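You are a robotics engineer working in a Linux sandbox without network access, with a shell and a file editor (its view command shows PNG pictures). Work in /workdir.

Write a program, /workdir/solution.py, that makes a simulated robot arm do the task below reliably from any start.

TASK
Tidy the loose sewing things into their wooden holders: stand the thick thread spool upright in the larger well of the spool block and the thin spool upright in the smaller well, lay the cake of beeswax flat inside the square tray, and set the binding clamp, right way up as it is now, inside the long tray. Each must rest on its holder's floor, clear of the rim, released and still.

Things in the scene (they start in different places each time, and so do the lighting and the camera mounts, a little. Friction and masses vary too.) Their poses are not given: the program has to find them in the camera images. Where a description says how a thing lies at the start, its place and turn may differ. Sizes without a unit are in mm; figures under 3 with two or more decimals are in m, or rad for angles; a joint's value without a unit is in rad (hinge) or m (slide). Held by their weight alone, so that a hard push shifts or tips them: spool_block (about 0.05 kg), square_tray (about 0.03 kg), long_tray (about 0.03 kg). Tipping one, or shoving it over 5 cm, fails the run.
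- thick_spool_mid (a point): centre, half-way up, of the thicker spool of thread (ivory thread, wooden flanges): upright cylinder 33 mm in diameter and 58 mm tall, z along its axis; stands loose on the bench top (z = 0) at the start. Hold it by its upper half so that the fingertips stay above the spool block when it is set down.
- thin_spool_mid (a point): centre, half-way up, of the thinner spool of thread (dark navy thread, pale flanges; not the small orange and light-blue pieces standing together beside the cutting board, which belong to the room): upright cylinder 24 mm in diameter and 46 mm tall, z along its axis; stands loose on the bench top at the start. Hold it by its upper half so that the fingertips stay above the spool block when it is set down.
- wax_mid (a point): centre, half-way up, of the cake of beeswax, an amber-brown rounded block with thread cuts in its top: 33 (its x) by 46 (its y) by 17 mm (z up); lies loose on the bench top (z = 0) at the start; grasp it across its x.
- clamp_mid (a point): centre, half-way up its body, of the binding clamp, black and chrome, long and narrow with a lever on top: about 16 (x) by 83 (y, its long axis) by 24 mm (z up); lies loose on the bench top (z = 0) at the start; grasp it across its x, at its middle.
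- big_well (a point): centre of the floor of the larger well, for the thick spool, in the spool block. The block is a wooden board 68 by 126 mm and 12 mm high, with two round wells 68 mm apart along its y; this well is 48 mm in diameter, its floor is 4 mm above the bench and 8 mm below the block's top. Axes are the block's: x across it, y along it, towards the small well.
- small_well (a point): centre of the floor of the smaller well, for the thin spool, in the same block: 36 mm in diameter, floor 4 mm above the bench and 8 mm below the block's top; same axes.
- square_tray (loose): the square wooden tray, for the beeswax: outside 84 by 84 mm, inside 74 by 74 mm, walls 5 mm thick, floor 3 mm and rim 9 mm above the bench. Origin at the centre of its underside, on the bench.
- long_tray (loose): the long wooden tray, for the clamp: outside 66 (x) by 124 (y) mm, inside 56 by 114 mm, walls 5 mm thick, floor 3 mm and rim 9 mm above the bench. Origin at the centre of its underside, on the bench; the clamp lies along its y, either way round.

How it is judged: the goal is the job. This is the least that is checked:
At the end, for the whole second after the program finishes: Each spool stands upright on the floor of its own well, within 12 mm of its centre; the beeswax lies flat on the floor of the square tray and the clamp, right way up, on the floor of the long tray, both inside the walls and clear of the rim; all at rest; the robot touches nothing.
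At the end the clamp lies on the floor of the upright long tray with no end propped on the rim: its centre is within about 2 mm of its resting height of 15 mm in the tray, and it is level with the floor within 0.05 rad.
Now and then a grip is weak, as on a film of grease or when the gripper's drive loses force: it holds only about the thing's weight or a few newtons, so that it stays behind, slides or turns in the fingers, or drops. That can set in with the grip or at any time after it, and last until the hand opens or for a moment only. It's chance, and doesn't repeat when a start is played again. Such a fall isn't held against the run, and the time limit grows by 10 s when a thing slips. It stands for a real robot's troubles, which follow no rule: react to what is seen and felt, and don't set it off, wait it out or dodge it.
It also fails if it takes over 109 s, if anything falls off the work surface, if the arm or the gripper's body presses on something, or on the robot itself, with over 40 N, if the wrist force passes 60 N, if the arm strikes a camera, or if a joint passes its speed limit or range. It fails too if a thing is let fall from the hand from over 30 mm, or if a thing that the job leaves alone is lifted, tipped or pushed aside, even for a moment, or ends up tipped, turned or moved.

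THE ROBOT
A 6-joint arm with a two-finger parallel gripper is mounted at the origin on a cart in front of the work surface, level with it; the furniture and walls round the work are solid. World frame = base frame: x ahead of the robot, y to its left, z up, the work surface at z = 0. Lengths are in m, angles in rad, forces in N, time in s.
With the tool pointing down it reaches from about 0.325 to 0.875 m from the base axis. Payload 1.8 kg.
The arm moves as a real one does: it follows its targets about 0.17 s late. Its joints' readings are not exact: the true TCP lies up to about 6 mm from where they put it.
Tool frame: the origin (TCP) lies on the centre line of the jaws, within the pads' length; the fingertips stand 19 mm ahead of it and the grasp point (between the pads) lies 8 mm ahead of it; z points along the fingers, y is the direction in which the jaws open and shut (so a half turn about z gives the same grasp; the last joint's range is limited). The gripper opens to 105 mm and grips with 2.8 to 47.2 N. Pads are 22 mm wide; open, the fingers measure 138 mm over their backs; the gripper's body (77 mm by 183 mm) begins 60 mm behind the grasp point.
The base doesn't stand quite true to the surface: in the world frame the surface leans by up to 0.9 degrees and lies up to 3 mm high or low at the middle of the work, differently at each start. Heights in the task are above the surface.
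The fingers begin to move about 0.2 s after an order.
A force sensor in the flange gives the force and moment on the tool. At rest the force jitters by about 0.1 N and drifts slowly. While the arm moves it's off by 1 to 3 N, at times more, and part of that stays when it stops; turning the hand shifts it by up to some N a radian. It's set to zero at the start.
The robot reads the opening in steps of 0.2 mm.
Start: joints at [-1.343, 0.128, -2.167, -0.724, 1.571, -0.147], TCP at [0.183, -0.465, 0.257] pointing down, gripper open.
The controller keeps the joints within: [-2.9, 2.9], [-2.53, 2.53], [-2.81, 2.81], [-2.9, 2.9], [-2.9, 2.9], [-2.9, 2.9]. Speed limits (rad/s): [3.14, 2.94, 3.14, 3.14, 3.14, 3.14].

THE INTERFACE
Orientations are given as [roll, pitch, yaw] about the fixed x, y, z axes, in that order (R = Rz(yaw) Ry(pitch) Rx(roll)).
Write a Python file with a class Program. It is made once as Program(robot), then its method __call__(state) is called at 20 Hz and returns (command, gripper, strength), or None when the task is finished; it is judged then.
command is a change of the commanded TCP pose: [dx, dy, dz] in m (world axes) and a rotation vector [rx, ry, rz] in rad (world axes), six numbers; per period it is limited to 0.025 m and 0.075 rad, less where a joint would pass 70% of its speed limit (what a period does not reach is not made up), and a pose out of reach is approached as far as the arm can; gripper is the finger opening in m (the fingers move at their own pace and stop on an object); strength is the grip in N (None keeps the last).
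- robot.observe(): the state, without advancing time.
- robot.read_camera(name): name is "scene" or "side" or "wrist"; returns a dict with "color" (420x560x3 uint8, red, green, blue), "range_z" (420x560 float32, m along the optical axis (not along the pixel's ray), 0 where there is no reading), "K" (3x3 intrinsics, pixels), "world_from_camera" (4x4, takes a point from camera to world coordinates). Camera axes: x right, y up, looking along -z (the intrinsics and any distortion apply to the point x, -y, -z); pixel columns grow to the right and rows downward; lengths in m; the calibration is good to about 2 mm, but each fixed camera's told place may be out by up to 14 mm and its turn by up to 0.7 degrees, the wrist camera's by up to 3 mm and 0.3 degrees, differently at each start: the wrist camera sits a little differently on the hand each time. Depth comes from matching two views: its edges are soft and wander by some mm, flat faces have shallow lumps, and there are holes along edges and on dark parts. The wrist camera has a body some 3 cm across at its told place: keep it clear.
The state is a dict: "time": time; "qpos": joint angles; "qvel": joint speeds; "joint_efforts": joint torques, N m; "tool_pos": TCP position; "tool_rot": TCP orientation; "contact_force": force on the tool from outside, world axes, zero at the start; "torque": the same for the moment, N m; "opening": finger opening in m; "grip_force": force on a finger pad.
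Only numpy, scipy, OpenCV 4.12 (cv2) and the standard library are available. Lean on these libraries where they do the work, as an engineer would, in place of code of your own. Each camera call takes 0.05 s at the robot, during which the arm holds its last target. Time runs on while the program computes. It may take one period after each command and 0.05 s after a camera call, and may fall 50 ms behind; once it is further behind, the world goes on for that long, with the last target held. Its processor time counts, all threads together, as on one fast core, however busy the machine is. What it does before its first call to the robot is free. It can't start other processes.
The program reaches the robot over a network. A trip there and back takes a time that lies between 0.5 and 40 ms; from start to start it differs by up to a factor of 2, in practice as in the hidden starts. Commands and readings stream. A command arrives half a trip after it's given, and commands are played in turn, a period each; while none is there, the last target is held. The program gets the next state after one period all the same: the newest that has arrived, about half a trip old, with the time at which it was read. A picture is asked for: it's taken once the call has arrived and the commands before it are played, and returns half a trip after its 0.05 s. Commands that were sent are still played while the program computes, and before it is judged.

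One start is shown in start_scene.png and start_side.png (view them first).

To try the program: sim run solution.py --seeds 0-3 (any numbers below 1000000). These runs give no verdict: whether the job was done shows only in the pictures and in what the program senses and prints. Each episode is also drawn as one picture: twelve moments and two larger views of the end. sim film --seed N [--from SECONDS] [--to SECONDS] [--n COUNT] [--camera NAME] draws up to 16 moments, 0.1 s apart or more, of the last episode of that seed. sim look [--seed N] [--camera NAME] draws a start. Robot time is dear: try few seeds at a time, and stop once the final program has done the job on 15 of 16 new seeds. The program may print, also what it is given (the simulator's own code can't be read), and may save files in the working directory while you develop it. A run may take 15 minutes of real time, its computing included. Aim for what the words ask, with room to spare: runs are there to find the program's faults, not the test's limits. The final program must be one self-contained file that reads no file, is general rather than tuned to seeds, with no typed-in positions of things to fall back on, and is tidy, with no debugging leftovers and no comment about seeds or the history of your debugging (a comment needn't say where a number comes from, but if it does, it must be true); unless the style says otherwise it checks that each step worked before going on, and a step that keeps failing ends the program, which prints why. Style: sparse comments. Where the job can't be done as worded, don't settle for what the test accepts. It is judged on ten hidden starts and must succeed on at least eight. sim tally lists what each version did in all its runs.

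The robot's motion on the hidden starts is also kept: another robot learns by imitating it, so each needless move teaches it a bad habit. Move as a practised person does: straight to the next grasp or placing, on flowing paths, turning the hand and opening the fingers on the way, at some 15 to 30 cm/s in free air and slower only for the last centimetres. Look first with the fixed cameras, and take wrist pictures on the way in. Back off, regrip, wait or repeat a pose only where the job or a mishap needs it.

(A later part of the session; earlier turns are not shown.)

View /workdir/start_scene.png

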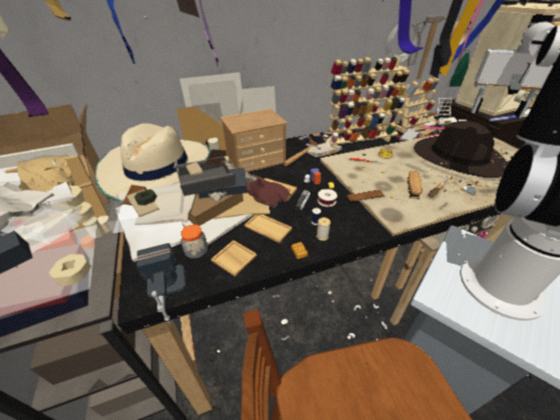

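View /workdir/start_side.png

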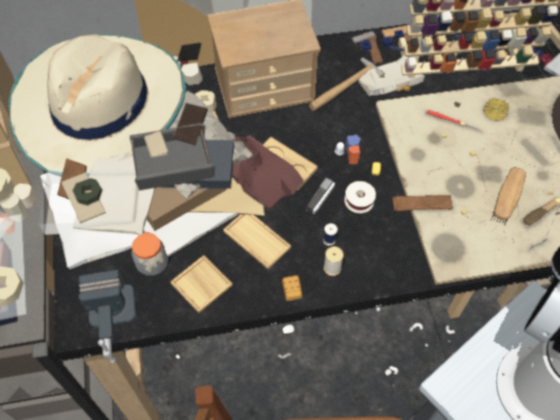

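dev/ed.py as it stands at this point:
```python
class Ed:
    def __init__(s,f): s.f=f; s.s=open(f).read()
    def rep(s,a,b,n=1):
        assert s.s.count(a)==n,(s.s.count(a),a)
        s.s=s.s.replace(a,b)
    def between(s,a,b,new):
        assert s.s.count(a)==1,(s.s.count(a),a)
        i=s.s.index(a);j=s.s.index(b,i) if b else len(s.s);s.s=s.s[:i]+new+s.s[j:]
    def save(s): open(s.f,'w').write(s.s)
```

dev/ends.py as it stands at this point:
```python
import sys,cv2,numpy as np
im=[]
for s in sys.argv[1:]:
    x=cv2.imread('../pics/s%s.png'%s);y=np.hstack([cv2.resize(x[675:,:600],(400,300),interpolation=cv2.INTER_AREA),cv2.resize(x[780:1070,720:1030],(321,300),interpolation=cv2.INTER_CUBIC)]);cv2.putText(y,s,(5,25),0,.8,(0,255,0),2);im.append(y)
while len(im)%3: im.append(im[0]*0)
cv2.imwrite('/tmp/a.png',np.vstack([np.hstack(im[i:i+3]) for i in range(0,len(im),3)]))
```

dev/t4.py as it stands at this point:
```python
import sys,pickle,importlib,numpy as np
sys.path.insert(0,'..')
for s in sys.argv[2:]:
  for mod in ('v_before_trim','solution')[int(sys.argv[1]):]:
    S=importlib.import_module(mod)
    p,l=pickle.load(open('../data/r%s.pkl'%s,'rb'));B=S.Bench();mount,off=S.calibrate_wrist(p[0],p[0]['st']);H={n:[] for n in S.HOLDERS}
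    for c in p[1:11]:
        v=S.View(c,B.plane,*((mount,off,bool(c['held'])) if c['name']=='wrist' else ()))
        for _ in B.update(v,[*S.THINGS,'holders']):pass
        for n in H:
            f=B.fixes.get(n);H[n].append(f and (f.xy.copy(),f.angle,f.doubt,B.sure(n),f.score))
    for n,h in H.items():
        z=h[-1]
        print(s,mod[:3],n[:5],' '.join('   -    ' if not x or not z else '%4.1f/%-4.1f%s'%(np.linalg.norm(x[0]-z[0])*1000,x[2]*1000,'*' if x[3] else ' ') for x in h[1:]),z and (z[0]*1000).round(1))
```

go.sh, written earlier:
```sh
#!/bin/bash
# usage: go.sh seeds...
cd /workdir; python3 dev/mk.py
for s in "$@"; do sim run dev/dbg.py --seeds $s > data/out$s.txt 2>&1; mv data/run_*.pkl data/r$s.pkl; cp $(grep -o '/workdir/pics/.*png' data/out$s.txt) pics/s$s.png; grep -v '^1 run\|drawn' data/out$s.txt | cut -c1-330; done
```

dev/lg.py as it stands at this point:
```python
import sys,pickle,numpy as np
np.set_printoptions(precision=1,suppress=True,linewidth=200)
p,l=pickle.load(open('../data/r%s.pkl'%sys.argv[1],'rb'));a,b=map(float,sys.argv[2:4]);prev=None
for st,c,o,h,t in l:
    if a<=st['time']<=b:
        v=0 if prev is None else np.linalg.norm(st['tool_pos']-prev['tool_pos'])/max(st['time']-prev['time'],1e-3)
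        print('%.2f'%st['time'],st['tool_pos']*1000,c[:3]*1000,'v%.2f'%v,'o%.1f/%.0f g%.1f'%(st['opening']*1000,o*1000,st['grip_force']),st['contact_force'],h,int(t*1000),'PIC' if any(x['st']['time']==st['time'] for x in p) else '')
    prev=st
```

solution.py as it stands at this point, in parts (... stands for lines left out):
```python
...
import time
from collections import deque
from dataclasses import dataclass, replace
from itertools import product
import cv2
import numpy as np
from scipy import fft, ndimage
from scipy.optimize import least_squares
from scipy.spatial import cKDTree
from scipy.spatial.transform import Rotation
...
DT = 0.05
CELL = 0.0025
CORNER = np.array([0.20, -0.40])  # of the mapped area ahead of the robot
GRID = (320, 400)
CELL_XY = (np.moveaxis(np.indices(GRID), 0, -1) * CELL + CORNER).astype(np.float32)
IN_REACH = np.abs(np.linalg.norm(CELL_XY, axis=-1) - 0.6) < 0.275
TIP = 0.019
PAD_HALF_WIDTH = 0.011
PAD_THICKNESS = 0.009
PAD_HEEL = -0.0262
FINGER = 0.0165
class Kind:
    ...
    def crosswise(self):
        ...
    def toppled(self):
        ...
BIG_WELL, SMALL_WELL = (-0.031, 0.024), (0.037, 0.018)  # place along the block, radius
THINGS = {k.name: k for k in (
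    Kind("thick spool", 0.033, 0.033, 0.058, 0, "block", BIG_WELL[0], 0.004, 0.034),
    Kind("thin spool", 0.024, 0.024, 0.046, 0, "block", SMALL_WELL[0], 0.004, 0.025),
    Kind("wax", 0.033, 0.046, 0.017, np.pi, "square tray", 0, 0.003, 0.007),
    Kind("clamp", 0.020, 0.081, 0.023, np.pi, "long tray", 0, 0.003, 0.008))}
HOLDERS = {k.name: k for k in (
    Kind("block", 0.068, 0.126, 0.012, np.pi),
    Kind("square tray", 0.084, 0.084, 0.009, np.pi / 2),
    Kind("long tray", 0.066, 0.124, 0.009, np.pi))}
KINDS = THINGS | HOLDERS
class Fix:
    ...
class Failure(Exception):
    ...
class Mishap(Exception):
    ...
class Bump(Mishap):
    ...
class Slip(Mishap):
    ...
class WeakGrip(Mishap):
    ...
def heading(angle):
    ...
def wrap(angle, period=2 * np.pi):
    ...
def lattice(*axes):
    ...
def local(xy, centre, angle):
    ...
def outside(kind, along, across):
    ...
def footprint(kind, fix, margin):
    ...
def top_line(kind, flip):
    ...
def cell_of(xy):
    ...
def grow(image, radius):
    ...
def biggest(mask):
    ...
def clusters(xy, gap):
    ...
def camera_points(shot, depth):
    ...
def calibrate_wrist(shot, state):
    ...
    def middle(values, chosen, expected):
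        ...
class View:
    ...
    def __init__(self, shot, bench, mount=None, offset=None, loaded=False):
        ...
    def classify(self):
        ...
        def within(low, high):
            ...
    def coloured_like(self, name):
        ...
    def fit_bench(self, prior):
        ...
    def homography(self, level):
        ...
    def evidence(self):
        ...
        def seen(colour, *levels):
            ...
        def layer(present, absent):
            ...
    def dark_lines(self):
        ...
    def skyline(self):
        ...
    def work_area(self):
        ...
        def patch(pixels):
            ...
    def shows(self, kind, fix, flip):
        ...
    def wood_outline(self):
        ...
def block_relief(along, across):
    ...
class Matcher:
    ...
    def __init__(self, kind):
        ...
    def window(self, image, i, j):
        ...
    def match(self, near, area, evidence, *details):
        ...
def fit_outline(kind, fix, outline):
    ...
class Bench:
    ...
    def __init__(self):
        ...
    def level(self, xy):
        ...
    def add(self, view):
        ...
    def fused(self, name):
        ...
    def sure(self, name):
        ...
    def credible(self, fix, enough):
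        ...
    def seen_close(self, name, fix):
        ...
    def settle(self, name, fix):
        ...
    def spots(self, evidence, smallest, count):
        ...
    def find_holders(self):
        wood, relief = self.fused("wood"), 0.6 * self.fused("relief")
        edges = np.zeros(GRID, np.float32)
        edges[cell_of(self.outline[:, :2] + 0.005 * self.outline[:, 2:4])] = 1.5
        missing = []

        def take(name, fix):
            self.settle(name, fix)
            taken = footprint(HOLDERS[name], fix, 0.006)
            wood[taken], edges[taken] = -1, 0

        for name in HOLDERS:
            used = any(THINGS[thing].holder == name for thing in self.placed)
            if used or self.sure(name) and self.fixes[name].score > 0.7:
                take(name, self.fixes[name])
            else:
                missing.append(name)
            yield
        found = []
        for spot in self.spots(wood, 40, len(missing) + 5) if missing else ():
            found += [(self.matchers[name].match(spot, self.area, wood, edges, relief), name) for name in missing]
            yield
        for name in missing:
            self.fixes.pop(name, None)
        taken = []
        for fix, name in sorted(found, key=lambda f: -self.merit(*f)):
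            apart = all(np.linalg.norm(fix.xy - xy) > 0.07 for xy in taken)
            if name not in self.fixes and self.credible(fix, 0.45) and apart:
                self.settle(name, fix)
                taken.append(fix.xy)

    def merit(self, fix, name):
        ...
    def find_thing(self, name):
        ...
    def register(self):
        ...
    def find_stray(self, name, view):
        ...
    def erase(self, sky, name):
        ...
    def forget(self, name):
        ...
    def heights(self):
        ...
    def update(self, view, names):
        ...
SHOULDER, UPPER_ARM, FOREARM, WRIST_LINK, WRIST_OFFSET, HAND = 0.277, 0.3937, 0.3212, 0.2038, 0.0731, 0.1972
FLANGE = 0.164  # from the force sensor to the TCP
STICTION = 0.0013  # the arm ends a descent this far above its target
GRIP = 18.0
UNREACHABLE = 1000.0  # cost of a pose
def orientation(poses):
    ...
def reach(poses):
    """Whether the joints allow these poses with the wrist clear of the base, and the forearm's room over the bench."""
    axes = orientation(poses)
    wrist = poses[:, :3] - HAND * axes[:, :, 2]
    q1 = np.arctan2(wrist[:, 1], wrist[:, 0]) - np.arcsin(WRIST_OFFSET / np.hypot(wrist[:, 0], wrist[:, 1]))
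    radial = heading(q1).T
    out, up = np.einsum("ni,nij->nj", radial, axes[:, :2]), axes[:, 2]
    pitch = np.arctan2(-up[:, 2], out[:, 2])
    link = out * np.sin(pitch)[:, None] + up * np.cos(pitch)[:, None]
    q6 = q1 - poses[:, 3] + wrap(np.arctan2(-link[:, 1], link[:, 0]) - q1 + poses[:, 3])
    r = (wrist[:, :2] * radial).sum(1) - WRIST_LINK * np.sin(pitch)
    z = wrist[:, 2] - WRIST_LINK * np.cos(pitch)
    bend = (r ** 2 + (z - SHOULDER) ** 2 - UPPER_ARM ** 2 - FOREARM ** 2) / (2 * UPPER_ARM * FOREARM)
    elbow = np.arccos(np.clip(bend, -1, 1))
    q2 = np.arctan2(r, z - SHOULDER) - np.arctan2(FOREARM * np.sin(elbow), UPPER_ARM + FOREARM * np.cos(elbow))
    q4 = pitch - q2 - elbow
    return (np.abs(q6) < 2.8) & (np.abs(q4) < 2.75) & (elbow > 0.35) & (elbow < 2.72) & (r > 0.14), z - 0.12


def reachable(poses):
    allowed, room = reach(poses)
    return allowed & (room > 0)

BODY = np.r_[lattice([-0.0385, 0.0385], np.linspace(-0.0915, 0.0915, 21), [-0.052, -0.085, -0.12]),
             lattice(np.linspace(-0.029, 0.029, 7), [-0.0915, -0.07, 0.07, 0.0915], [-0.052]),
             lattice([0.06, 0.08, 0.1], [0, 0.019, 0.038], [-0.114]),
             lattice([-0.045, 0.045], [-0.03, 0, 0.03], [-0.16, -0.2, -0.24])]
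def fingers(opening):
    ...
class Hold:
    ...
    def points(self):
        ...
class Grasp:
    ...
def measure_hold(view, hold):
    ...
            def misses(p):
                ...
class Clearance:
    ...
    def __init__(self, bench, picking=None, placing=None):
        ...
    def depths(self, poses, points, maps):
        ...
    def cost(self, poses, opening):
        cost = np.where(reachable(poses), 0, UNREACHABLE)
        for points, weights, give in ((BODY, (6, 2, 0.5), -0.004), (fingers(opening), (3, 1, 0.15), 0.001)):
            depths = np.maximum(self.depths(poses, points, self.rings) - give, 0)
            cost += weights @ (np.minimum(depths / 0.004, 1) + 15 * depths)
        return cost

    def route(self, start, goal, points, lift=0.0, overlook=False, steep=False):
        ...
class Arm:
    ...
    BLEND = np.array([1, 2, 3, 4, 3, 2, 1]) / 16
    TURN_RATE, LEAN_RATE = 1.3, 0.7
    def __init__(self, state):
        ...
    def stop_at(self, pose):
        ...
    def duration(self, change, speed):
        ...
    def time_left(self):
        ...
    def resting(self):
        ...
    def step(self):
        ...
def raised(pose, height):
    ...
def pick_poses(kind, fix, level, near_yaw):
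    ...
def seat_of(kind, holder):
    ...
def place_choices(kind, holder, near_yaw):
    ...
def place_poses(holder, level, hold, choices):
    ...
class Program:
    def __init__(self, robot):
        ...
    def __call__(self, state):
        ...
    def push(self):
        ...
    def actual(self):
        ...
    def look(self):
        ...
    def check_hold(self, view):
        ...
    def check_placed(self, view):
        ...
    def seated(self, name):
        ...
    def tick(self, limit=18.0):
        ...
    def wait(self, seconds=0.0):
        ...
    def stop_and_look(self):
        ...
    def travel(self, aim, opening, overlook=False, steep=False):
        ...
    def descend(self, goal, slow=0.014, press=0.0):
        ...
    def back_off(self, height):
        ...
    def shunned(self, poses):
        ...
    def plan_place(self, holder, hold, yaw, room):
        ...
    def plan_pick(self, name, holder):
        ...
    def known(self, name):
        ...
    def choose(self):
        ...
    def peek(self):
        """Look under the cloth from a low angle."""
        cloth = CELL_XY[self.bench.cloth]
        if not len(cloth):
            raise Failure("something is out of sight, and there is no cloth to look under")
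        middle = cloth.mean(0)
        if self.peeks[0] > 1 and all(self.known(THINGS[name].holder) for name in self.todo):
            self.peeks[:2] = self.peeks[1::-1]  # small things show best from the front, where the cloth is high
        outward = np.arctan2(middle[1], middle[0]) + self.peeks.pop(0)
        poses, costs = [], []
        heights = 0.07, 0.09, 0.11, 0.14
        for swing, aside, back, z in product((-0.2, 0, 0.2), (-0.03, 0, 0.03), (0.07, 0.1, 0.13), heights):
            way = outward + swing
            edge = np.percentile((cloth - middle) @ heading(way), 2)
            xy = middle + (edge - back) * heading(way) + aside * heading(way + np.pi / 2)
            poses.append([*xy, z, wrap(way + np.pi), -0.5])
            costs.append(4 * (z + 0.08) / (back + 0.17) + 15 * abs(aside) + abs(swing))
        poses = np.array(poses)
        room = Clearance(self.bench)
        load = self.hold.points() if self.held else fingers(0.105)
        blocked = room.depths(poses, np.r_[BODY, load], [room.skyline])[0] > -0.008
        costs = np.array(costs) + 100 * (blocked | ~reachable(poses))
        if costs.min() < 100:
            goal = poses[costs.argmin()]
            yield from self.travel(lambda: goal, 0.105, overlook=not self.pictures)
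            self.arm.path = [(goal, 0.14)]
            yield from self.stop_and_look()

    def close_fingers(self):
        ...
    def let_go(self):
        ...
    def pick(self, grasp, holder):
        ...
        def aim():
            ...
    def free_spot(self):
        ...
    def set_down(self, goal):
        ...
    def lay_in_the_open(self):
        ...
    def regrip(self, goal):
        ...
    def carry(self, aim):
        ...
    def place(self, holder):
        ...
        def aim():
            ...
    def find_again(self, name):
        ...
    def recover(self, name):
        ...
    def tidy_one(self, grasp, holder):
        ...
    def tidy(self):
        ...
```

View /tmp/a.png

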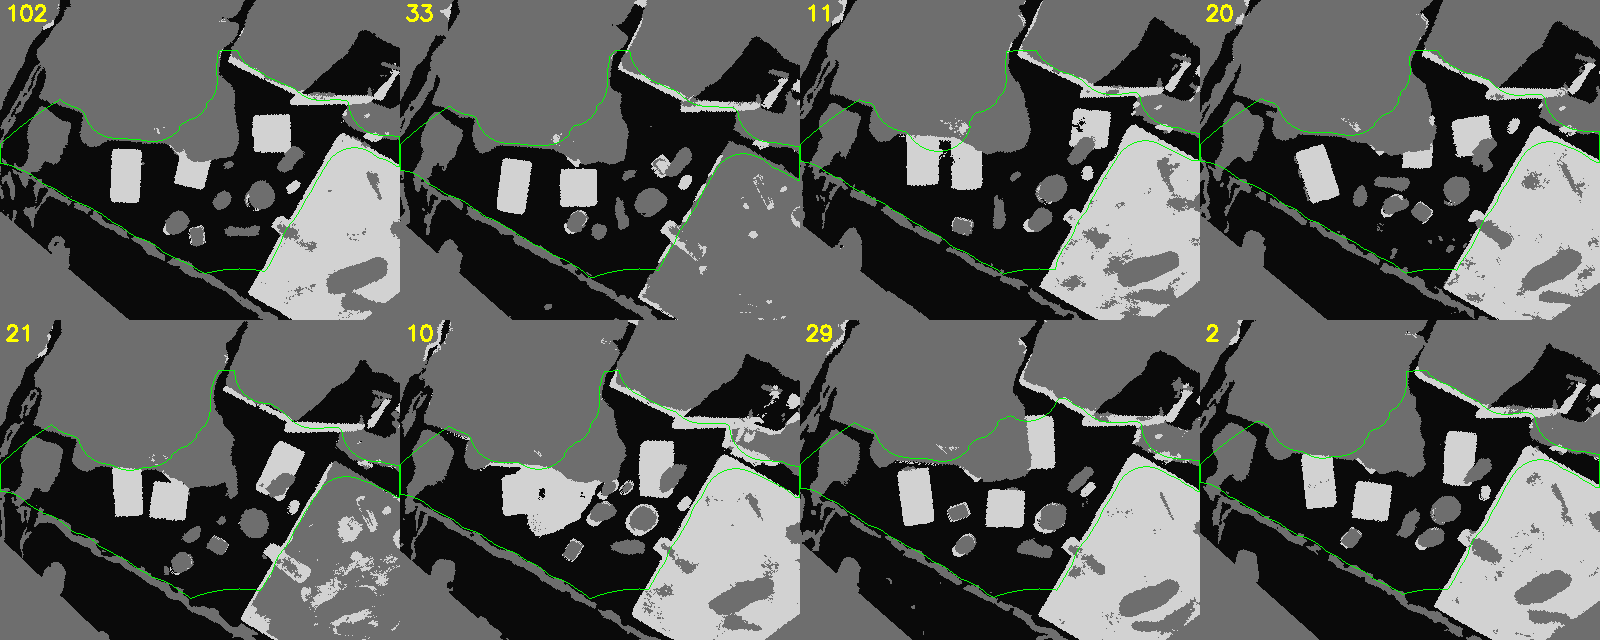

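```bash
cd /workdir/dev && cp ../solution.py v_a.py && python3 - <<'E'
from ed import Ed
e=Ed('../solution.py')
e.rep('''        missing = []

        def take''','''        # Wood that runs on far beyond the bare bench, such as the cutting board, is no holder.
        labels = cv2.connectedComponents((~grow(wood < 0.3, 2)).view(np.uint8))[1]
        beyond = np.bincount(labels[~self.area], minlength=labels.max() + 1) * CELL ** 2 > 0.005
        board = grow(beyond[labels] & (labels > 0), 4)
        area, missing = self.area & ~board, []
        wood[board], edges[board] = np.minimum(wood[board], 0), 0

        def take''')
e.rep("match(spot, self.area, wood, edges, relief)","match(spot, area, wood, edges, relief)")
e.save()
E
cat > t5.py <<'E'
import sys,pickle,importlib,numpy as np
from multiprocessing import Pool
sys.path.insert(0,'..')
def run(s):
  R={}
  for mod in (sys.argv[1],'solution'):
    S=importlib.import_module(mod)
    p,l=pickle.load(open('../data/r%s.pkl'%s,'rb'));B=S.Bench();mount,off=S.calibrate_wrist(p[0],p[0]['st']);H={n:[] for n in S.HOLDERS}
    for c in p[1:16]:
        v=S.View(c,B.plane,*((mount,off,bool(c['held'])) if c['name']=='wrist' else ()))
        for _ in B.update(v,[*S.THINGS,'holders']):pass
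        for n in H:
            f=B.fixes.get(n);H[n].append(f and (f.xy.copy(),B.sure(n)))
    R[mod]=H
  o=''
  for n in S.HOLDERS:
    z=R['solution'][n][-1];rows=[' '.join('  - ' if not x or not z else '%3.0f%s'%(np.linalg.norm(x[0]-z[0])*1000,'*' if x[1] else ' ') for x in R[m][n]) for m in R]
    bad=any(not x or not z or np.linalg.norm(x[0]-z[0])>(.006 if x[1] else .04) for x in R['solution'][n])
    if rows[0]!=rows[1] or bad: o+='%s %s old %s\n%s %s new %s %s\n'%(s,n[:5],rows[0],s,n[:5],rows[1],z and (z[0]*1000).round())
  return o
print(''.join(Pool(4).map(run,sys.argv[2:])))
E
python3 t5.py v_a 102 0 1 2 3 4 5 6 7 8 10 11 13 14 18 20 21 22 24 25 27 28 29 33 34
```

```text
102 block old  21   21  339* 340* 340* 340* 340* 340* 340* 340* 340* 340* 340* 340* 340*
102 block new  21   21   21    4    4    1*   0*   0*   0*   0*   0*   0*   0*   0*   0* [596. 134.]
102 squar old  24   24   24    4    4    4    4    4    4    2    1*   1*   0*   0*   0*
102 squar new  24   24   24    4    4    4    4    4    4    4    1*   1*   0*   0*   0* [664. -57.]
5 long  old   -    -    3    2    1*   1*   1*   0*   0*   0*   0*   0*   0*   0*   0*
5 long  new   -    -    3    2    1*   1*   1*   0*   0*   0*   0*   0*   0*   0*   0* [627.  94.]
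8 block old   -    -    -    3    2    1*   0*   1*   1*   1*   1*   0*   0*   0*   0*
8 block new   -    -    -    3    2    1*   0*   1*   1*   1*   1*   0*   0*   0*   0* [599. 296.]
10 long  old  73   73    4    0*   0*   0*   0*   0*   0*   0*   0*   0*   0*   0*   0*
10 long  new  73   73    4    0*   0*   0*   0*   0*   0*   0*   0*   0*   0*   0*   0* [567. 167.]
25 squar old   -    -    2*   3*   3*   3*   2*   2*   0*   0*   0*   0*   0*   0*   0*
25 squar new   -    -    2*   3*   3*   3*   2*   2*   0*   0*   0*   0*   0*   0*   0* [627.  79.]
33 block old   -    -  487    -   89   89   93    -    5    1*   1*   1*   1*   0*   0*
33 block new   -    -    -    -   89   89   93    -    5    1*   1*   1*   1*   0*   0* [684.  87.]
34 squar old   -    -    -    -    -    -    -    -    -    -    -    -    -    0*   0*
34 squar new   -    -    -    -    -    -    -    -    -    -    -    -    -    0*   0* [708. 111.]
```

```bash
cd /workdir && cat > dev/val.sh <<'E'
#!/bin/bash
cd /workdir; sim run solution.py --seeds $1 > data/val_$1.txt 2>&1; grep -v 'drawn' data/val_$1.txt | cut -c1-200 | sed 's/(forces.*limit)//'
S=""; for f in $(grep -o '/workdir/pics/.*png' data/val_$1.txt); do s=${f##*_}; s=${s%.png}; cp $f pics/s$s.png; S="$S $s"; done; cd dev; python3 ends.py $S
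E
chmod +x dev/val.sh; dev/val.sh 104-109
```

View /tmp/a.png

```text
seed 104: ran (26.47 s, 0.08 s of it while the program computed)
  peaks : {'wrist_N': 6.41, 'joint_speed': 0.48}
seed 105: ran (32.22 s, 0.1 s of it while the program computed)
  peaks : {'wrist_N': 6.28, 'joint_speed': 0.52}
  printed:
    The clamp: its seat is out of reach with this grip.
seed 106: ran (28.84 s, 0.08 s of it while the program computed)
  peaks : {'wrist_N': 3.36, 'joint_speed': 0.45}
seed 107: ran (28.09 s, 0.1 s of it while the program computed)
  peaks : {'wrist_N': 3.7, 'joint_speed': 0.4}
seed 108: ran (26.07 s, 0.09 s of it while the program computed)
  peaks : {'wrist_N': 1.5, 'joint_speed': 0.45}
  printed:
    /workdir/solution.py:576: RuntimeWarning: Mean of empty slice.
      wells = self.far_maps["lines"][footprint(HOLDERS[name], fix, -0.011)].mean() > 0.025
    numpy/_core/_methods.py:144: RuntimeWarning: invalid value encountered in scalar divide
      ret = ret.dtype.type(ret / rcount)
seed 109: ran (26.87 s, 0.12 s of it while the program computed)
  peaks : {'wrist_N': 10.28, 'joint_speed': 0.63}
6 run
```

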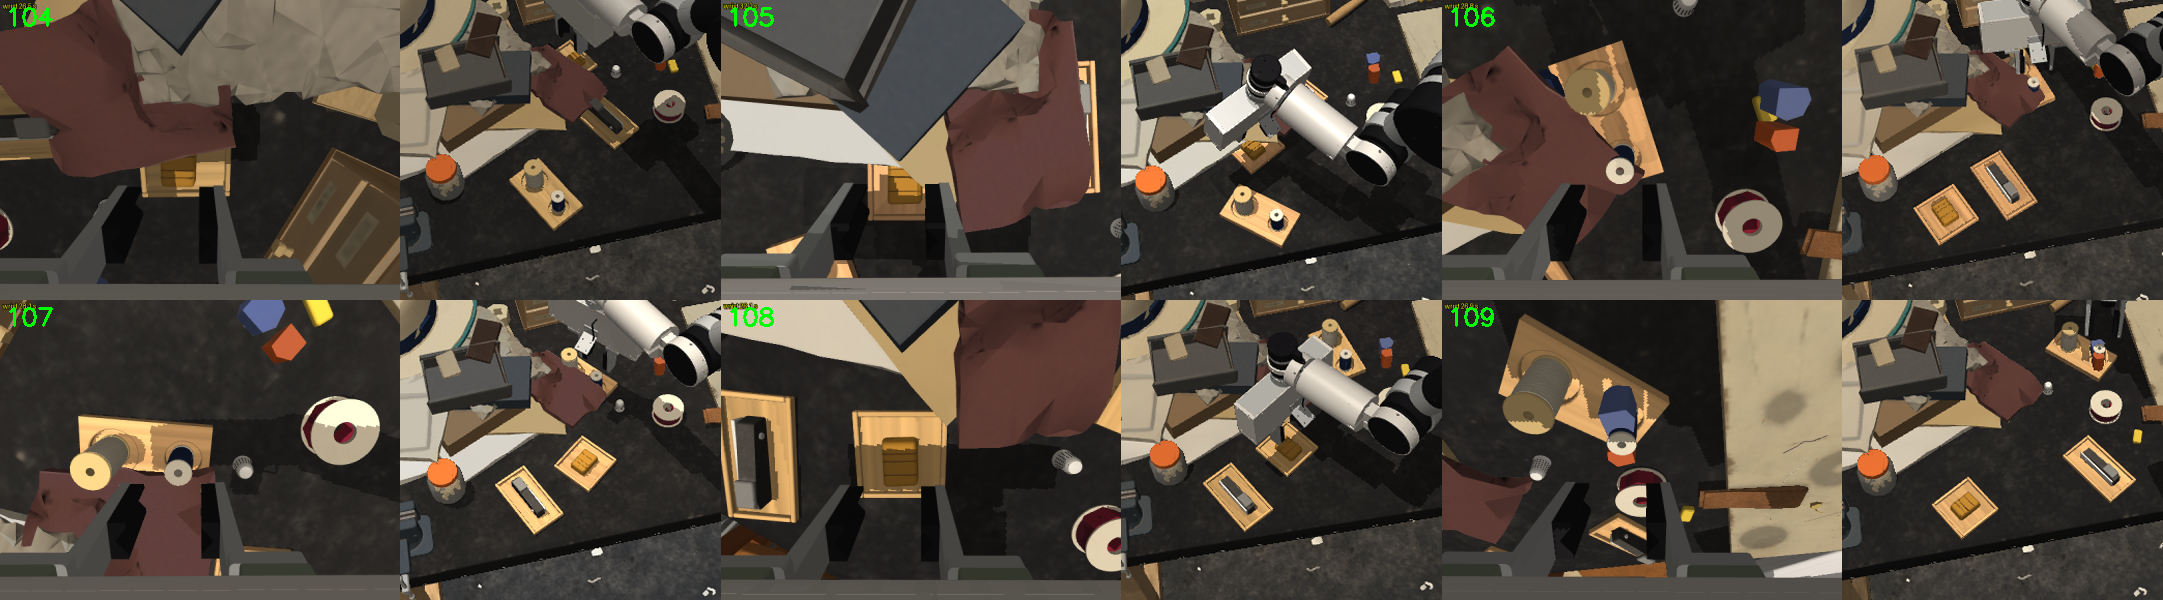

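```bash
cd /workdir/dev && ./go.sh 105 | grep -v ' F \|released\| hold '; python3 t4.py 1 105
```

```text
seed 105: ran (32.36 s, 0.08 s of it while the program computed)
  peaks (forces smoothed over 0.04 s; joint_speed as a share of its limit): {'wrist_N': 5.97, 'joint_speed': 0.52}
  printed:
    0.3 pick thin spool  [ 1.867 -1.196  0.     0.042] block 505,259,200 s0.97 d1.6 | clamp 464,98,90 s0.88 d1.6 | long  666,31,5 s0.20 d2.0 | thick 432,11,0 s0.25 d1.8 | thin  536,48,0 s0.76 d1.4 | wax 523,175,27 s0.86 d1.3
    3.2  down [ 0.5389  0.0624  0.0443 -1.196   0.    ]
    4.7  held 0.022914 18.0
    6.4  down [ 0.4694  0.2626  0.0487 -1.196   0.    ]
    7.6 pick thick spool  [ 0.734 -1.196  0.     0.051] 
        sits [-0.6  2. ] base 3.6 False
        shows True
    8.8  down [ 0.4375  0.02    0.0539 -1.196   0.    ]
    10.4  held 0.031959 18.0
    11.8  down [ 0.5333  0.2845  0.0564 -1.196   0.    ]
    13.0 pick clamp  [ 2.939 -1.658  0.45   0.038] 
        sits [-0.4  1.3] base 3.7 False
        shows True
    14.0  down [ 0.468   0.1157  0.0296 -1.6581  0.45  ]
    15.5  held 0.015879 18.0
    The clamp: its seat is out of reach with this grip.
    15.9  down [ 0.468   0.1157  0.0288 -1.6581  0.45  ]
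    18.6 pick clamp  [ 2.216 -1.653  0.45   0.038] block 504,274,200 s1.22 d0.2* | clamp 467,109,85 s1.00 d1.0* | long  669,53,5 s0.88 d0.4* | squar 623,192,1 s0.76 d0.3* | wax 523,187,33 s0.62 d1.3*
    19.4  down [ 0.4663  0.1156  0.0303 -1.6357  0.45  ]
    21.0  held 0.015879 18.0
    22.6  down [0.6634 0.0459 0.0316 0.0803 0.45  ]
    24.0 pick wax  [7.371 0.566 0.25  0.051] 
        sits [  7.3 -10.9] base 2.7 False
        shows True
    25.3  down [0.52   0.1858 0.0282 0.5659 0.25  ]
    26.6  held 0.03015 17.9
    27.4  down [0.6139 0.1805 0.0308 0.0157 0.25  ]
        shows True
    end 31.1 block 504,274,200 s1.22 d0.2* | long  668,52,4 s0.88 d0.2* | squar 622,192,1 s0.76 d0.2*
105 sol block 15.0/1.6   15.0/1.6    4.2/0.7    5.3/0.8    1.7/0.5 *  0.2/0.3 *  0.0/0.3 *  0.0/0.3 *  0.0/0.3 * [504.  274.1]
105 sol squar    -        -        -        -      0.9/0.6 *  0.5/0.4 *  0.5/0.4 *  0.5/0.4 *  0.0/0.4 * [622.8 192.3]
105 sol long  21.5/2.0   13.1/2.5 *  0.7/0.7 *  0.0/0.5 *  0.0/0.5 *  0.0/0.5 *  0.0/0.5 *  0.0/0.5 *  0.0/0.5 * [668.8  52.8]
```

```bash
cd /workdir/dev && python3 - <<'E'
from ed import Ed
e=Ed('../solution.py')
e.rep('''    """Whether the joints allow these poses with the wrist clear of the base, and the forearm's room over the bench."""''',
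'''    """The slack that these poses leave (in rad, 0.1 m counting as 1), and the forearm's room over the bench."""''')
e.rep('''    return (np.abs(q6) < 2.8) & (np.abs(q4) < 2.75) & (elbow > 0.35) & (elbow < 2.72) & (r > 0.14), z - 0.12


def reachable(poses):
    allowed, room = reach(poses)
    return allowed & (room > 0)
''','''    room = z - 0.12
    slacks = 2.8 - np.abs(q6), 2.75 - np.abs(q4), elbow - 0.35, 2.72 - elbow, 10 * (r - 0.14), 10 * room
    return np.min(slacks, axis=0), room
''')
e.rep('''        cost = np.where(reachable(poses), 0, UNREACHABLE)
''','''        slack = reach(poses)[0]
        cost = np.where(slack > 0, 3 * np.clip(1 - slack / 0.08, 0, 1), UNREACHABLE)
''')
e.rep("(blocked | ~reachable(poses))","(blocked | (reach(poses)[0] <= 0))")
e.rep('''        wells = self.far_maps["lines"][footprint(HOLDERS[name], fix, -0.011)].mean() > 0.025
''','''        lines = self.far_maps["lines"][footprint(HOLDERS[name], fix, -0.011)]
        wells = lines.sum() > 0.025 * lines.size
''')
e.save()
E
grep -n reachable ../solution.py; md5sum ../solution.py; ./val.sh 110-115
```

View /tmp/a.png

```text
dc5ed5a00a65a5eb16863db5496b7a5c  ../solution.py
seed 110: ran (31.01 s, 0.1 s of it while the program computed)
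  peaks : {'wrist_N': 3.01, 'joint_speed': 0.59}
seed 111: ran (26.36 s, 0.09 s of it while the program computed)
  peaks : {'wrist_N': 8.82, 'joint_speed': 0.48}
seed 112: ran (26.14 s, 0.1 s of it while the program computed)
  peaks : {'wrist_N': 1.71, 'joint_speed': 0.49}
seed 113: ran (25.29 s, 0.08 s of it while the program computed)
  peaks : {'wrist_N': 8.13, 'joint_speed': 0.47}
seed 114: ran (26.06 s, 0.12 s of it while the program computed)
  peaks : {'wrist_N': 3.79, 'joint_speed': 0.44}
seed 115: ran (26.42 s, 0.12 s of it while the program computed)
  peaks : {'wrist_N': 4.3, 'joint_speed': 0.37}
  printed:
    The clamp: the grip has gone weak.
6 run
```

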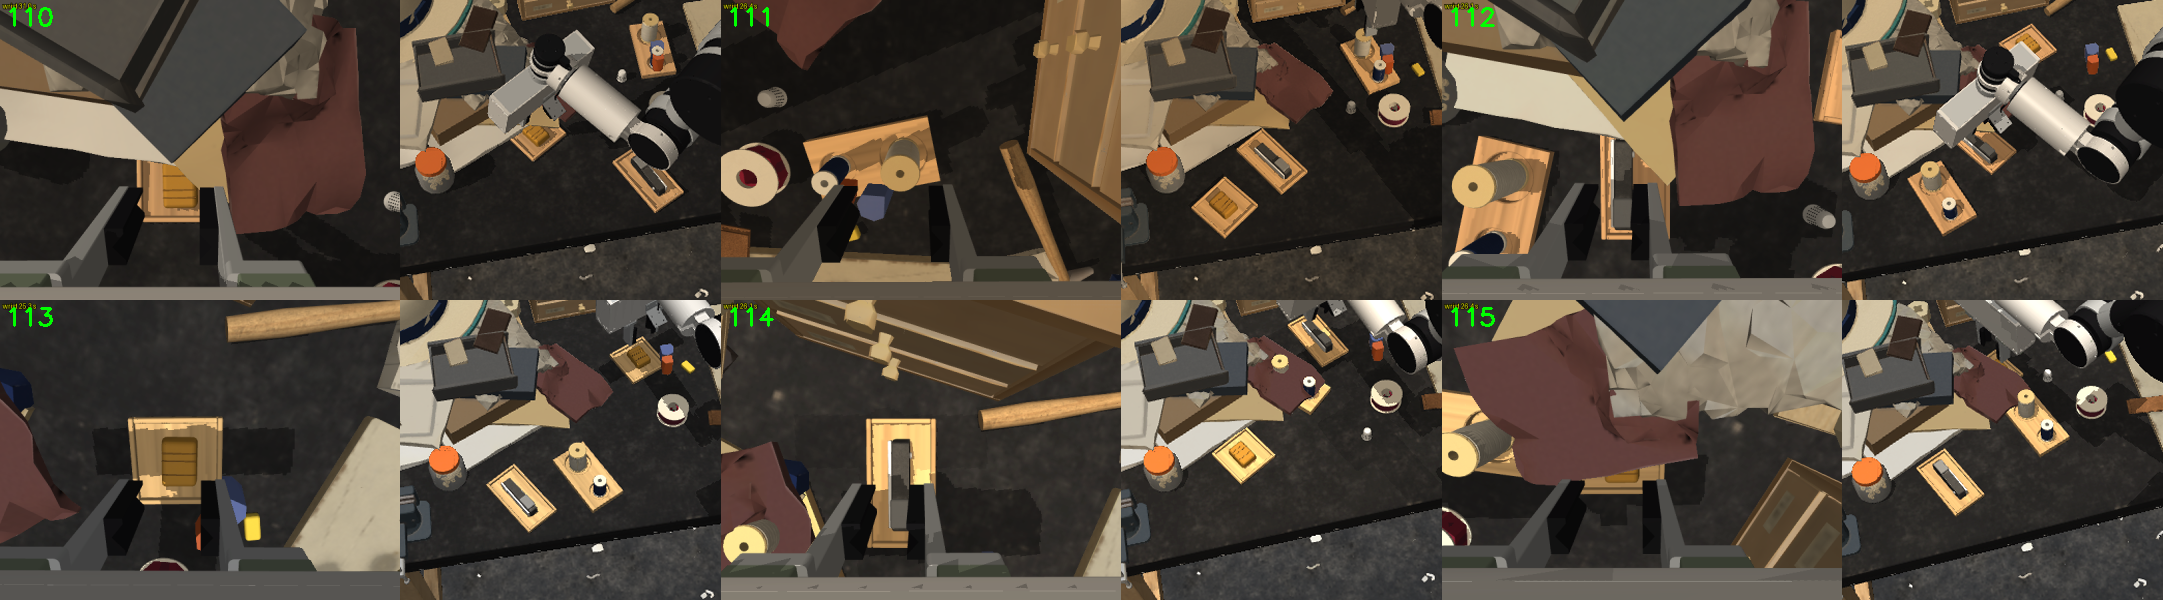

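```bash
cd /workdir/dev && ./val.sh 116-120
```

View /tmp/a.png

```text
seed 116: ran (31.02 s, 0.12 s of it while the program computed)
  peaks : {'wrist_N': 6.51, 'joint_speed': 0.46}
seed 117: ran (35.63 s, 0.09 s of it while the program computed)
  peaks : {'wrist_N': 14.5, 'joint_speed': 0.55}
  printed:
    The wax: the grip has gone weak.
    The wax was stopped 109 mm above its seat.
seed 118: ran (27.76 s, 0.09 s of it while the program computed)
  peaks : {'wrist_N': 3.15, 'joint_speed': 0.41}
seed 119: ran (25.01 s, 0.07 s of it while the program computed)
  peaks : {'wrist_N': 1.51, 'joint_speed': 0.49}
seed 120: ran (31.41 s, 0.11 s of it while the program computed)
  peaks : {'wrist_N': 24.06, 'joint_speed': 0.5}
  printed:
    The wax: the grip has gone weak.
    The thick spool: the grip has gone weak.
5 run
```

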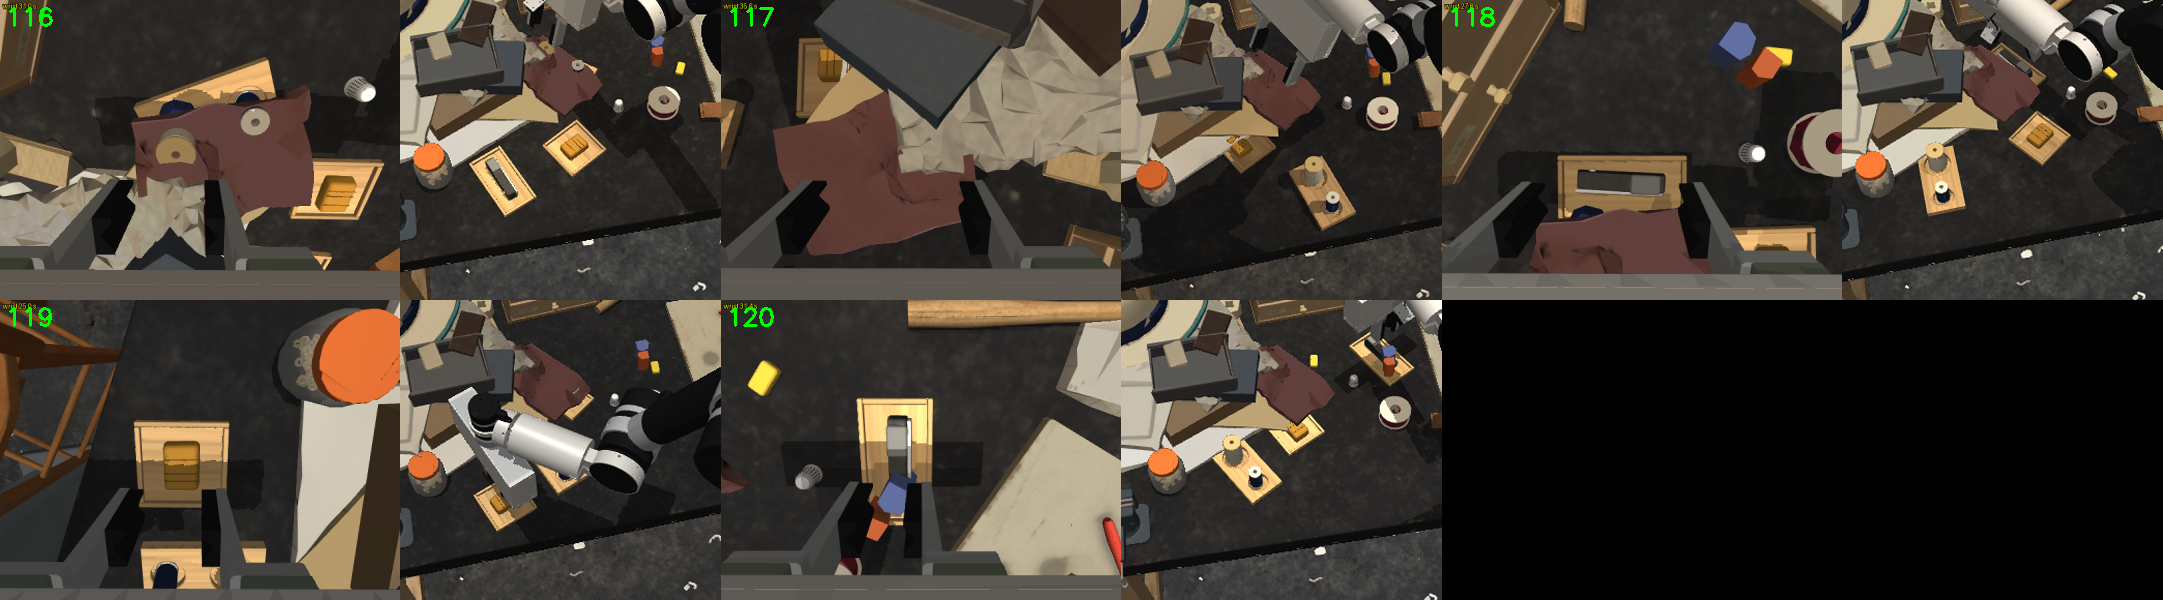

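```bash
cd /workdir && sim film --seed 117 --from 12 --to 35 --n 16 --camera wrist; sim film --seed 119 --from 5 --to 24 --n 16 --camera wrist
```

```text
picture: /workdir/pics/part_0_117.png
picture: /workdir/pics/part_1_119.png
```

View /workdir/pics/part_0_117.png

View /workdir/pics/part_1_119.png

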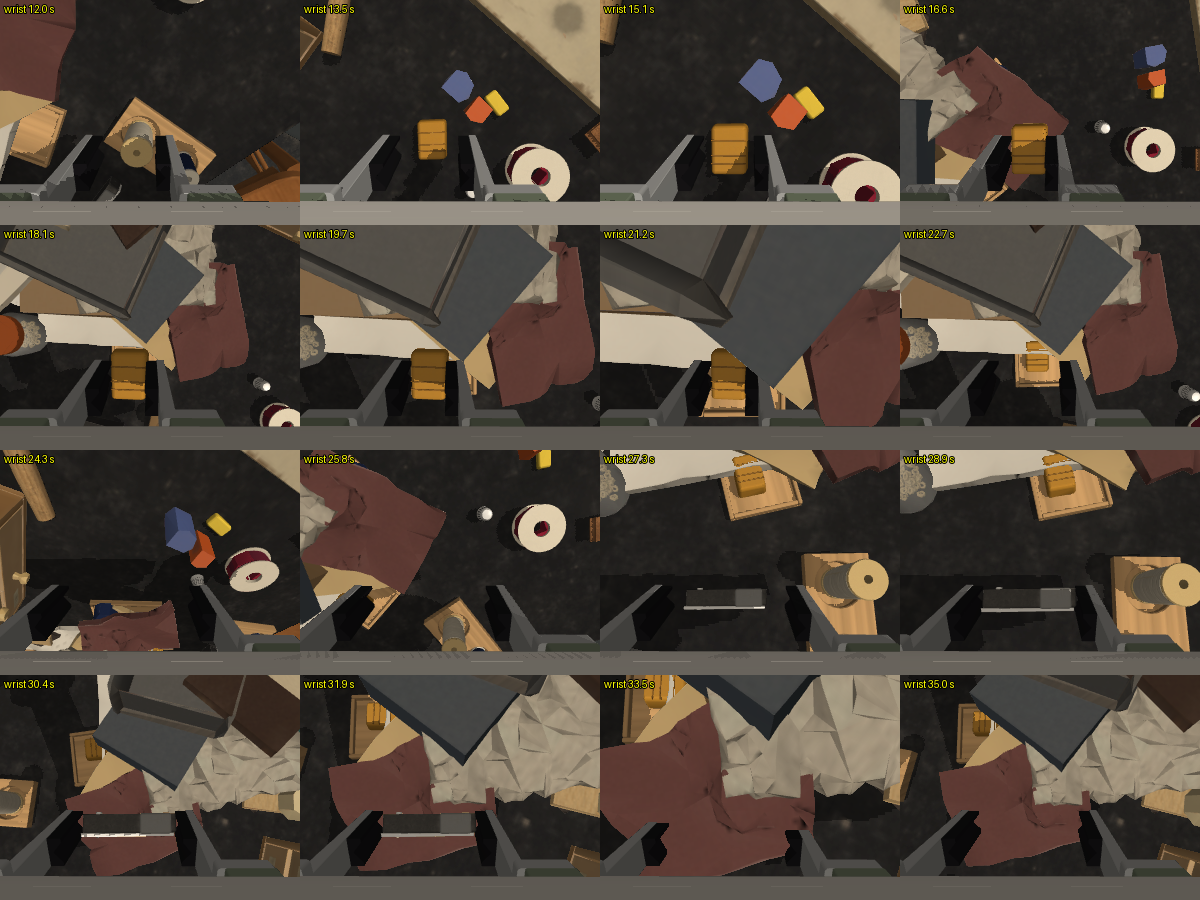

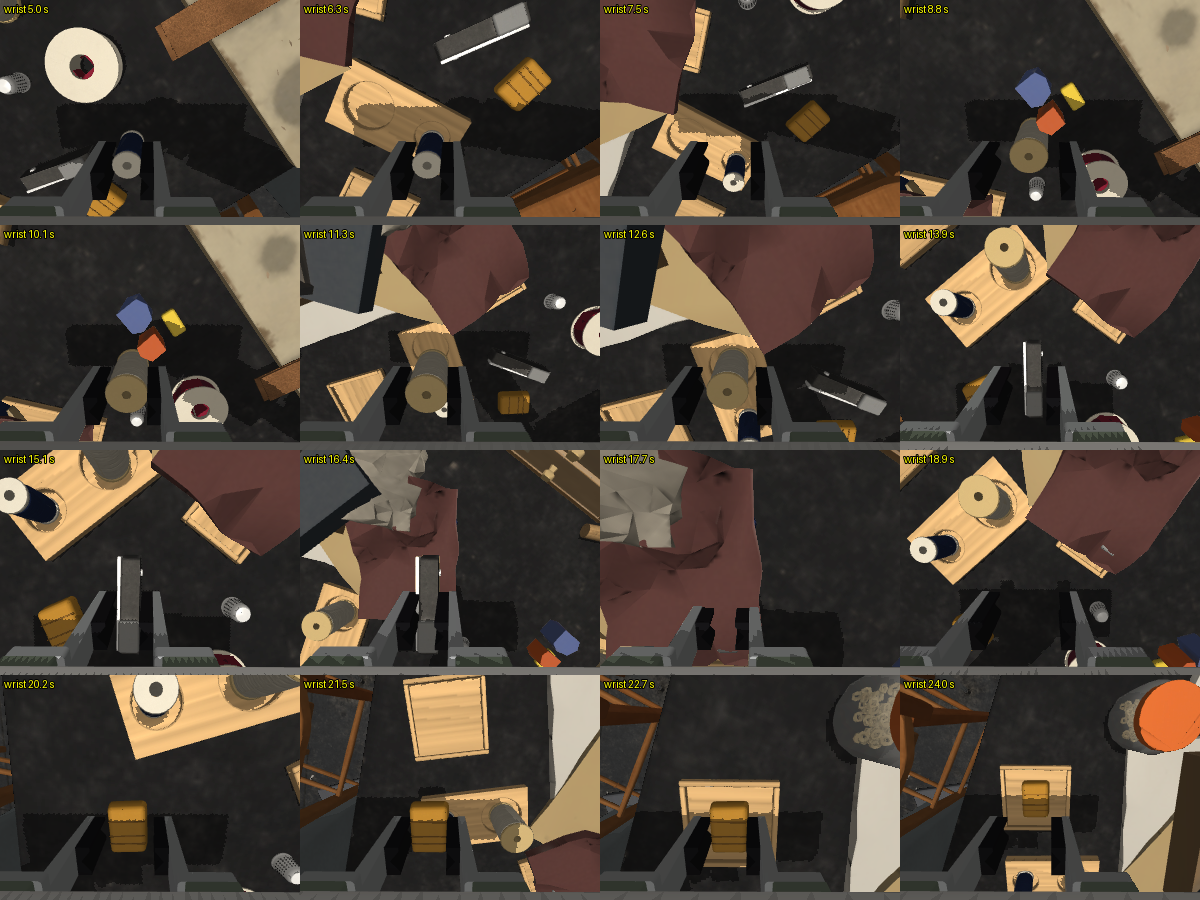

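```bash
cd /workdir/dev && ./val.sh 121-125; cp ../pics/s117.png ../pics/s117_val.png; ./go.sh 117 | grep -v 'released\| hold '
```

View /tmp/a.png

```text
seed 121: ran (28.24 s, 0.09 s of it while the program computed)
  peaks : {'wrist_N': 4.11, 'joint_speed': 0.45}
seed 122: ran (27.03 s, 0.11 s of it while the program computed)
  peaks : {'wrist_N': 2.35, 'joint_speed': 0.48}
seed 123: ran (26.75 s, 0.11 s of it while the program computed)
  peaks : {'wrist_N': 7.53, 'joint_speed': 0.38}
seed 124: ran (29.74 s, 0.1 s of it while the program computed)
  peaks : {'wrist_N': 8.39, 'joint_speed': 0.68}
seed 125: ran (26.99 s, 0.1 s of it while the program computed)
  peaks : {'wrist_N': 8.11, 'joint_speed': 0.49}
5 run
seed 117: ran (34.91 s, 0.12 s of it while the program computed)
  peaks (forces smoothed over 0.04 s; joint_speed as a share of its limit): {'wrist_N': 15.28, 'joint_speed': 0.55}
  printed:
    0.3 pick thin spool  [ 1.564 -1.196  0.     0.042] block 459,173,165 s0.98 d1.3 | clamp 506,277,78 s0.77 d1.7 | squar 623,213,88 s0.59 d2.0 | thick 471,89,0 s0.36 d1.7 | thin  424,-2,0 s0.78 d1.4 | wax 615,-35,105 s0.94 d1.1
    3.0  down [ 0.425  -0.005   0.0407 -1.196   0.    ]
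    4.4  held 0.022914 18.0
    6.0  down [ 0.4215  0.1788  0.046  -1.196   0.    ]
       F 6.86 [423.1 177.9  53.8] [421.5 178.8  44.9] [-0.  -0.4 -0.3]
       F 6.91 [422.6 178.   51.6] [421.5 178.8  44.4] [-0.1  0.7  0.2]
       F 6.96 [421.9 178.1  49.4] [421.5 178.8  44.2] [-0.1  0.1  0.1]
       F 7.01 [421.4 178.1  47.5] [421.5 178.8  44.2] [-0.3 -0.  -0.4]
       F 7.06 [421.2 178.1  46.3] [421.5 178.8  44.2] [-3.9 -0.8 11.4]
       F 7.11 [421.7 178.3  46.3] [421.5 178.8  44.2] [-4.1 -1.2 14.5]
       F 7.16 [421.9 178.4  46.3] [421.5 178.8  44.2] [-5.2 -1.6 16.2]
       F 7.21 [421.9 178.4  46.3] [421.5 178.8  44.2] [-4.3 -1.6 14.2]
    7.3 pick thick spool  [ 0.332 -1.196  0.     0.051] 
       F 7.26 [421.7 178.3  46. ] [421.5 178.8  44.7] [-0.8 -0.8 -1. ]
        sits [-0.8  0.6] base 3.9 False
        shows True
    8.0  down [ 0.475   0.0809  0.0501 -1.196   0.    ]
    9.6  held 0.031959 18.0
    10.4  down [ 0.4881  0.1611  0.055  -1.196   0.    ]
    11.5 pick wax  [ 8.437 -1.312  0.25   0.044] 
        sits [-0.4  1.7] base 3.9 False
        shows True
    13.1  down [ 0.6145 -0.0343  0.0228 -1.4018  0.25  ]
    14.6  held 0.03015 17.6
    16.1  down [ 0.6196  0.2107  0.0292 -0.0322  0.25  ]
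    The wax was stopped 108 mm above its seat.
       F 16.45 [619.3 198.1 159.8] [619.6 210.7 138.2] [0.6 5.8 2.2]
       F 16.50 [619.3 201.8 158.6] [619.6 210.7 132.2] [1.2 6.2 1.9]
       F 16.55 [619.5 204.2 155.6] [619.6 210.7 126.2] [0.7 5.6 2.1]
       F 16.60 [619.9 205.8 150.8] [619.6 210.7 120.2] [1.2 6.  1.7]
       F 16.65 [619.9 206.8 144.2] [619.6 210.7 114.2] [1.5 5.4 2.3]
       F 16.70 [619.8 207.9 137.3] [619.8 208.1 138. ] [-8.9  7.8 12.6]
       F 16.75 [619.6 208.5 130.1] [619.8 207.9 141.2] [1.  6.7 1.5]
       F 16.80 [618.6 208.3 122.7] [619.8 207.9 144. ] [ 1.4  6.2 -0.4]
    18.1  down [ 0.625   0.2215  0.0288 -0.0322  0.25  ]
    21.1 peek block 457,170,166 s1.29 d0.3* | clamp 506,275,78 s0.77 d1.7 | squar 626,210,-2 s0.85 d0.5*
        shows True
       at [ 0.6485 -0.0903  0.09   -1.6057 -0.5   ] [-0.39  0.77 -1.73 -0.74  2.04  1.17]
    24.1 pick clamp X [14.951 -0.213  0.45   0.099] 
    26.2  down [ 0.497   0.2788  0.0283 -0.2618  0.45  ]
    27.8  held 0.079998 17.7
    29.6  down [0.6777 0.0763 0.03   1.5088 0.45  ]
        shows None
    end 33.6 block 457,170,166 s1.29 d0.2* | long  679,96,-4 s0.37 d0.7* | squar 626,210,-2 s0.85 d0.3*
```

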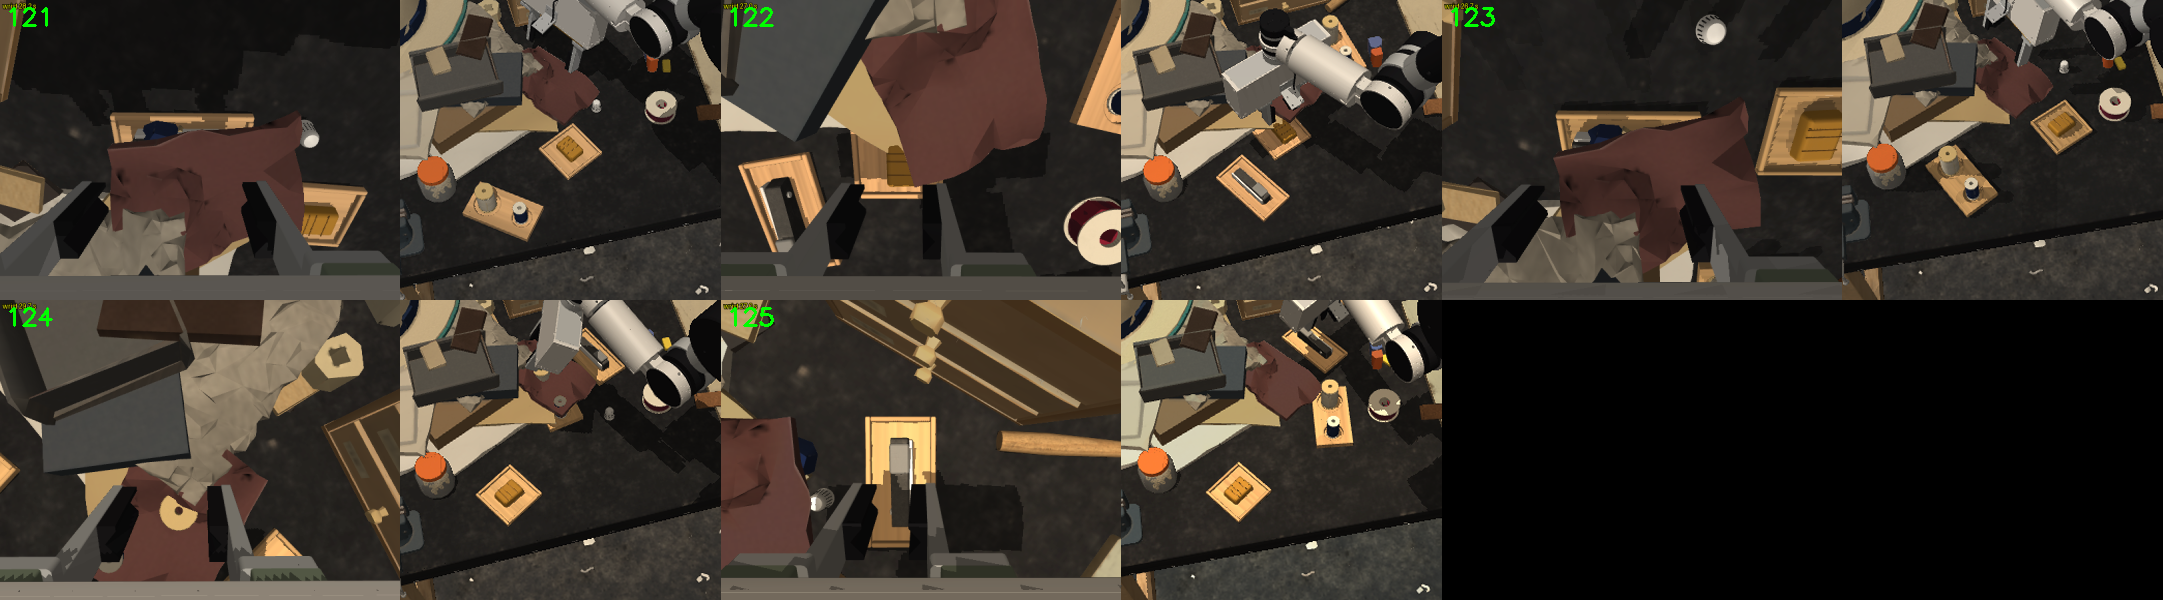

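```bash
cd /workdir && md5sum solution.py; wc -l solution.py; grep -n -i 'seed\|debug\|open(\|pickle\|TODO:' solution.py | grep -v 'in_the_open'; sim tally | tail -12
```

```text
dc5ed5a00a65a5eb16863db5496b7a5c  solution.py
1454 solution.py
version 21, dev/probe.py: 1 runs, on seeds 25; peak wrist force 66 N, highest fall 0 mm, largest shift of a thing to be left alone 0 mm
version 22, dev/probe.py: 1 runs, on seeds 25; peak wrist force 60 N, highest fall 0 mm, largest shift of a thing to be left alone 0 mm
version 23, dev/probe.py: 1 runs, on seeds 25; peak wrist force 60 N, highest fall 0 mm, largest shift of a thing to be left alone 0 mm
version 24, dev/dbg.py: 1 runs, on seeds 6; peak wrist force 27 N, highest fall 49 mm, largest shift of a thing to be left alone 0 mm
version 25, dev/dbg.py: 1 runs, on seeds 20; peak wrist force 3 N, highest fall 7 mm, largest shift of a thing to be left alone 0 mm
version 26, dev/dbg.py: 1 runs, on seeds 22; peak wrist force 5 N, highest fall 6 mm, largest shift of a thing to be left alone 0 mm
version 27, solution.py: 4 runs, on seeds 100-103; peak wrist force 30 N, highest fall 0 mm, largest shift of a thing to be left alone 0 mm
version 28, dev/dbg.py: 1 runs, on seeds 102; peak wrist force 29 N, highest fall 0 mm, largest shift of a thing to be left alone 0 mm
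version 29, solution.py: 6 runs, on seeds 104-109; peak wrist force 10 N, highest fall 0 mm, largest shift of a thing to be left alone 0 mm
version 30, dev/dbg.py: 1 runs, on seeds 105; peak wrist force 6 N, highest fall 0 mm, largest shift of a thing to be left alone 0 mm
version 31, solution.py as it stands: 16 runs, on seeds 110-125; peak wrist force 24 N, highest fall 0 mm, largest shift of a thing to be left alone 0 mm
version 32, dev/dbg.py: 1 runs, on seeds 117; peak wrist force 15 N, highest fall 0 mm, largest shift of a thing to be left alone 0 mm
```

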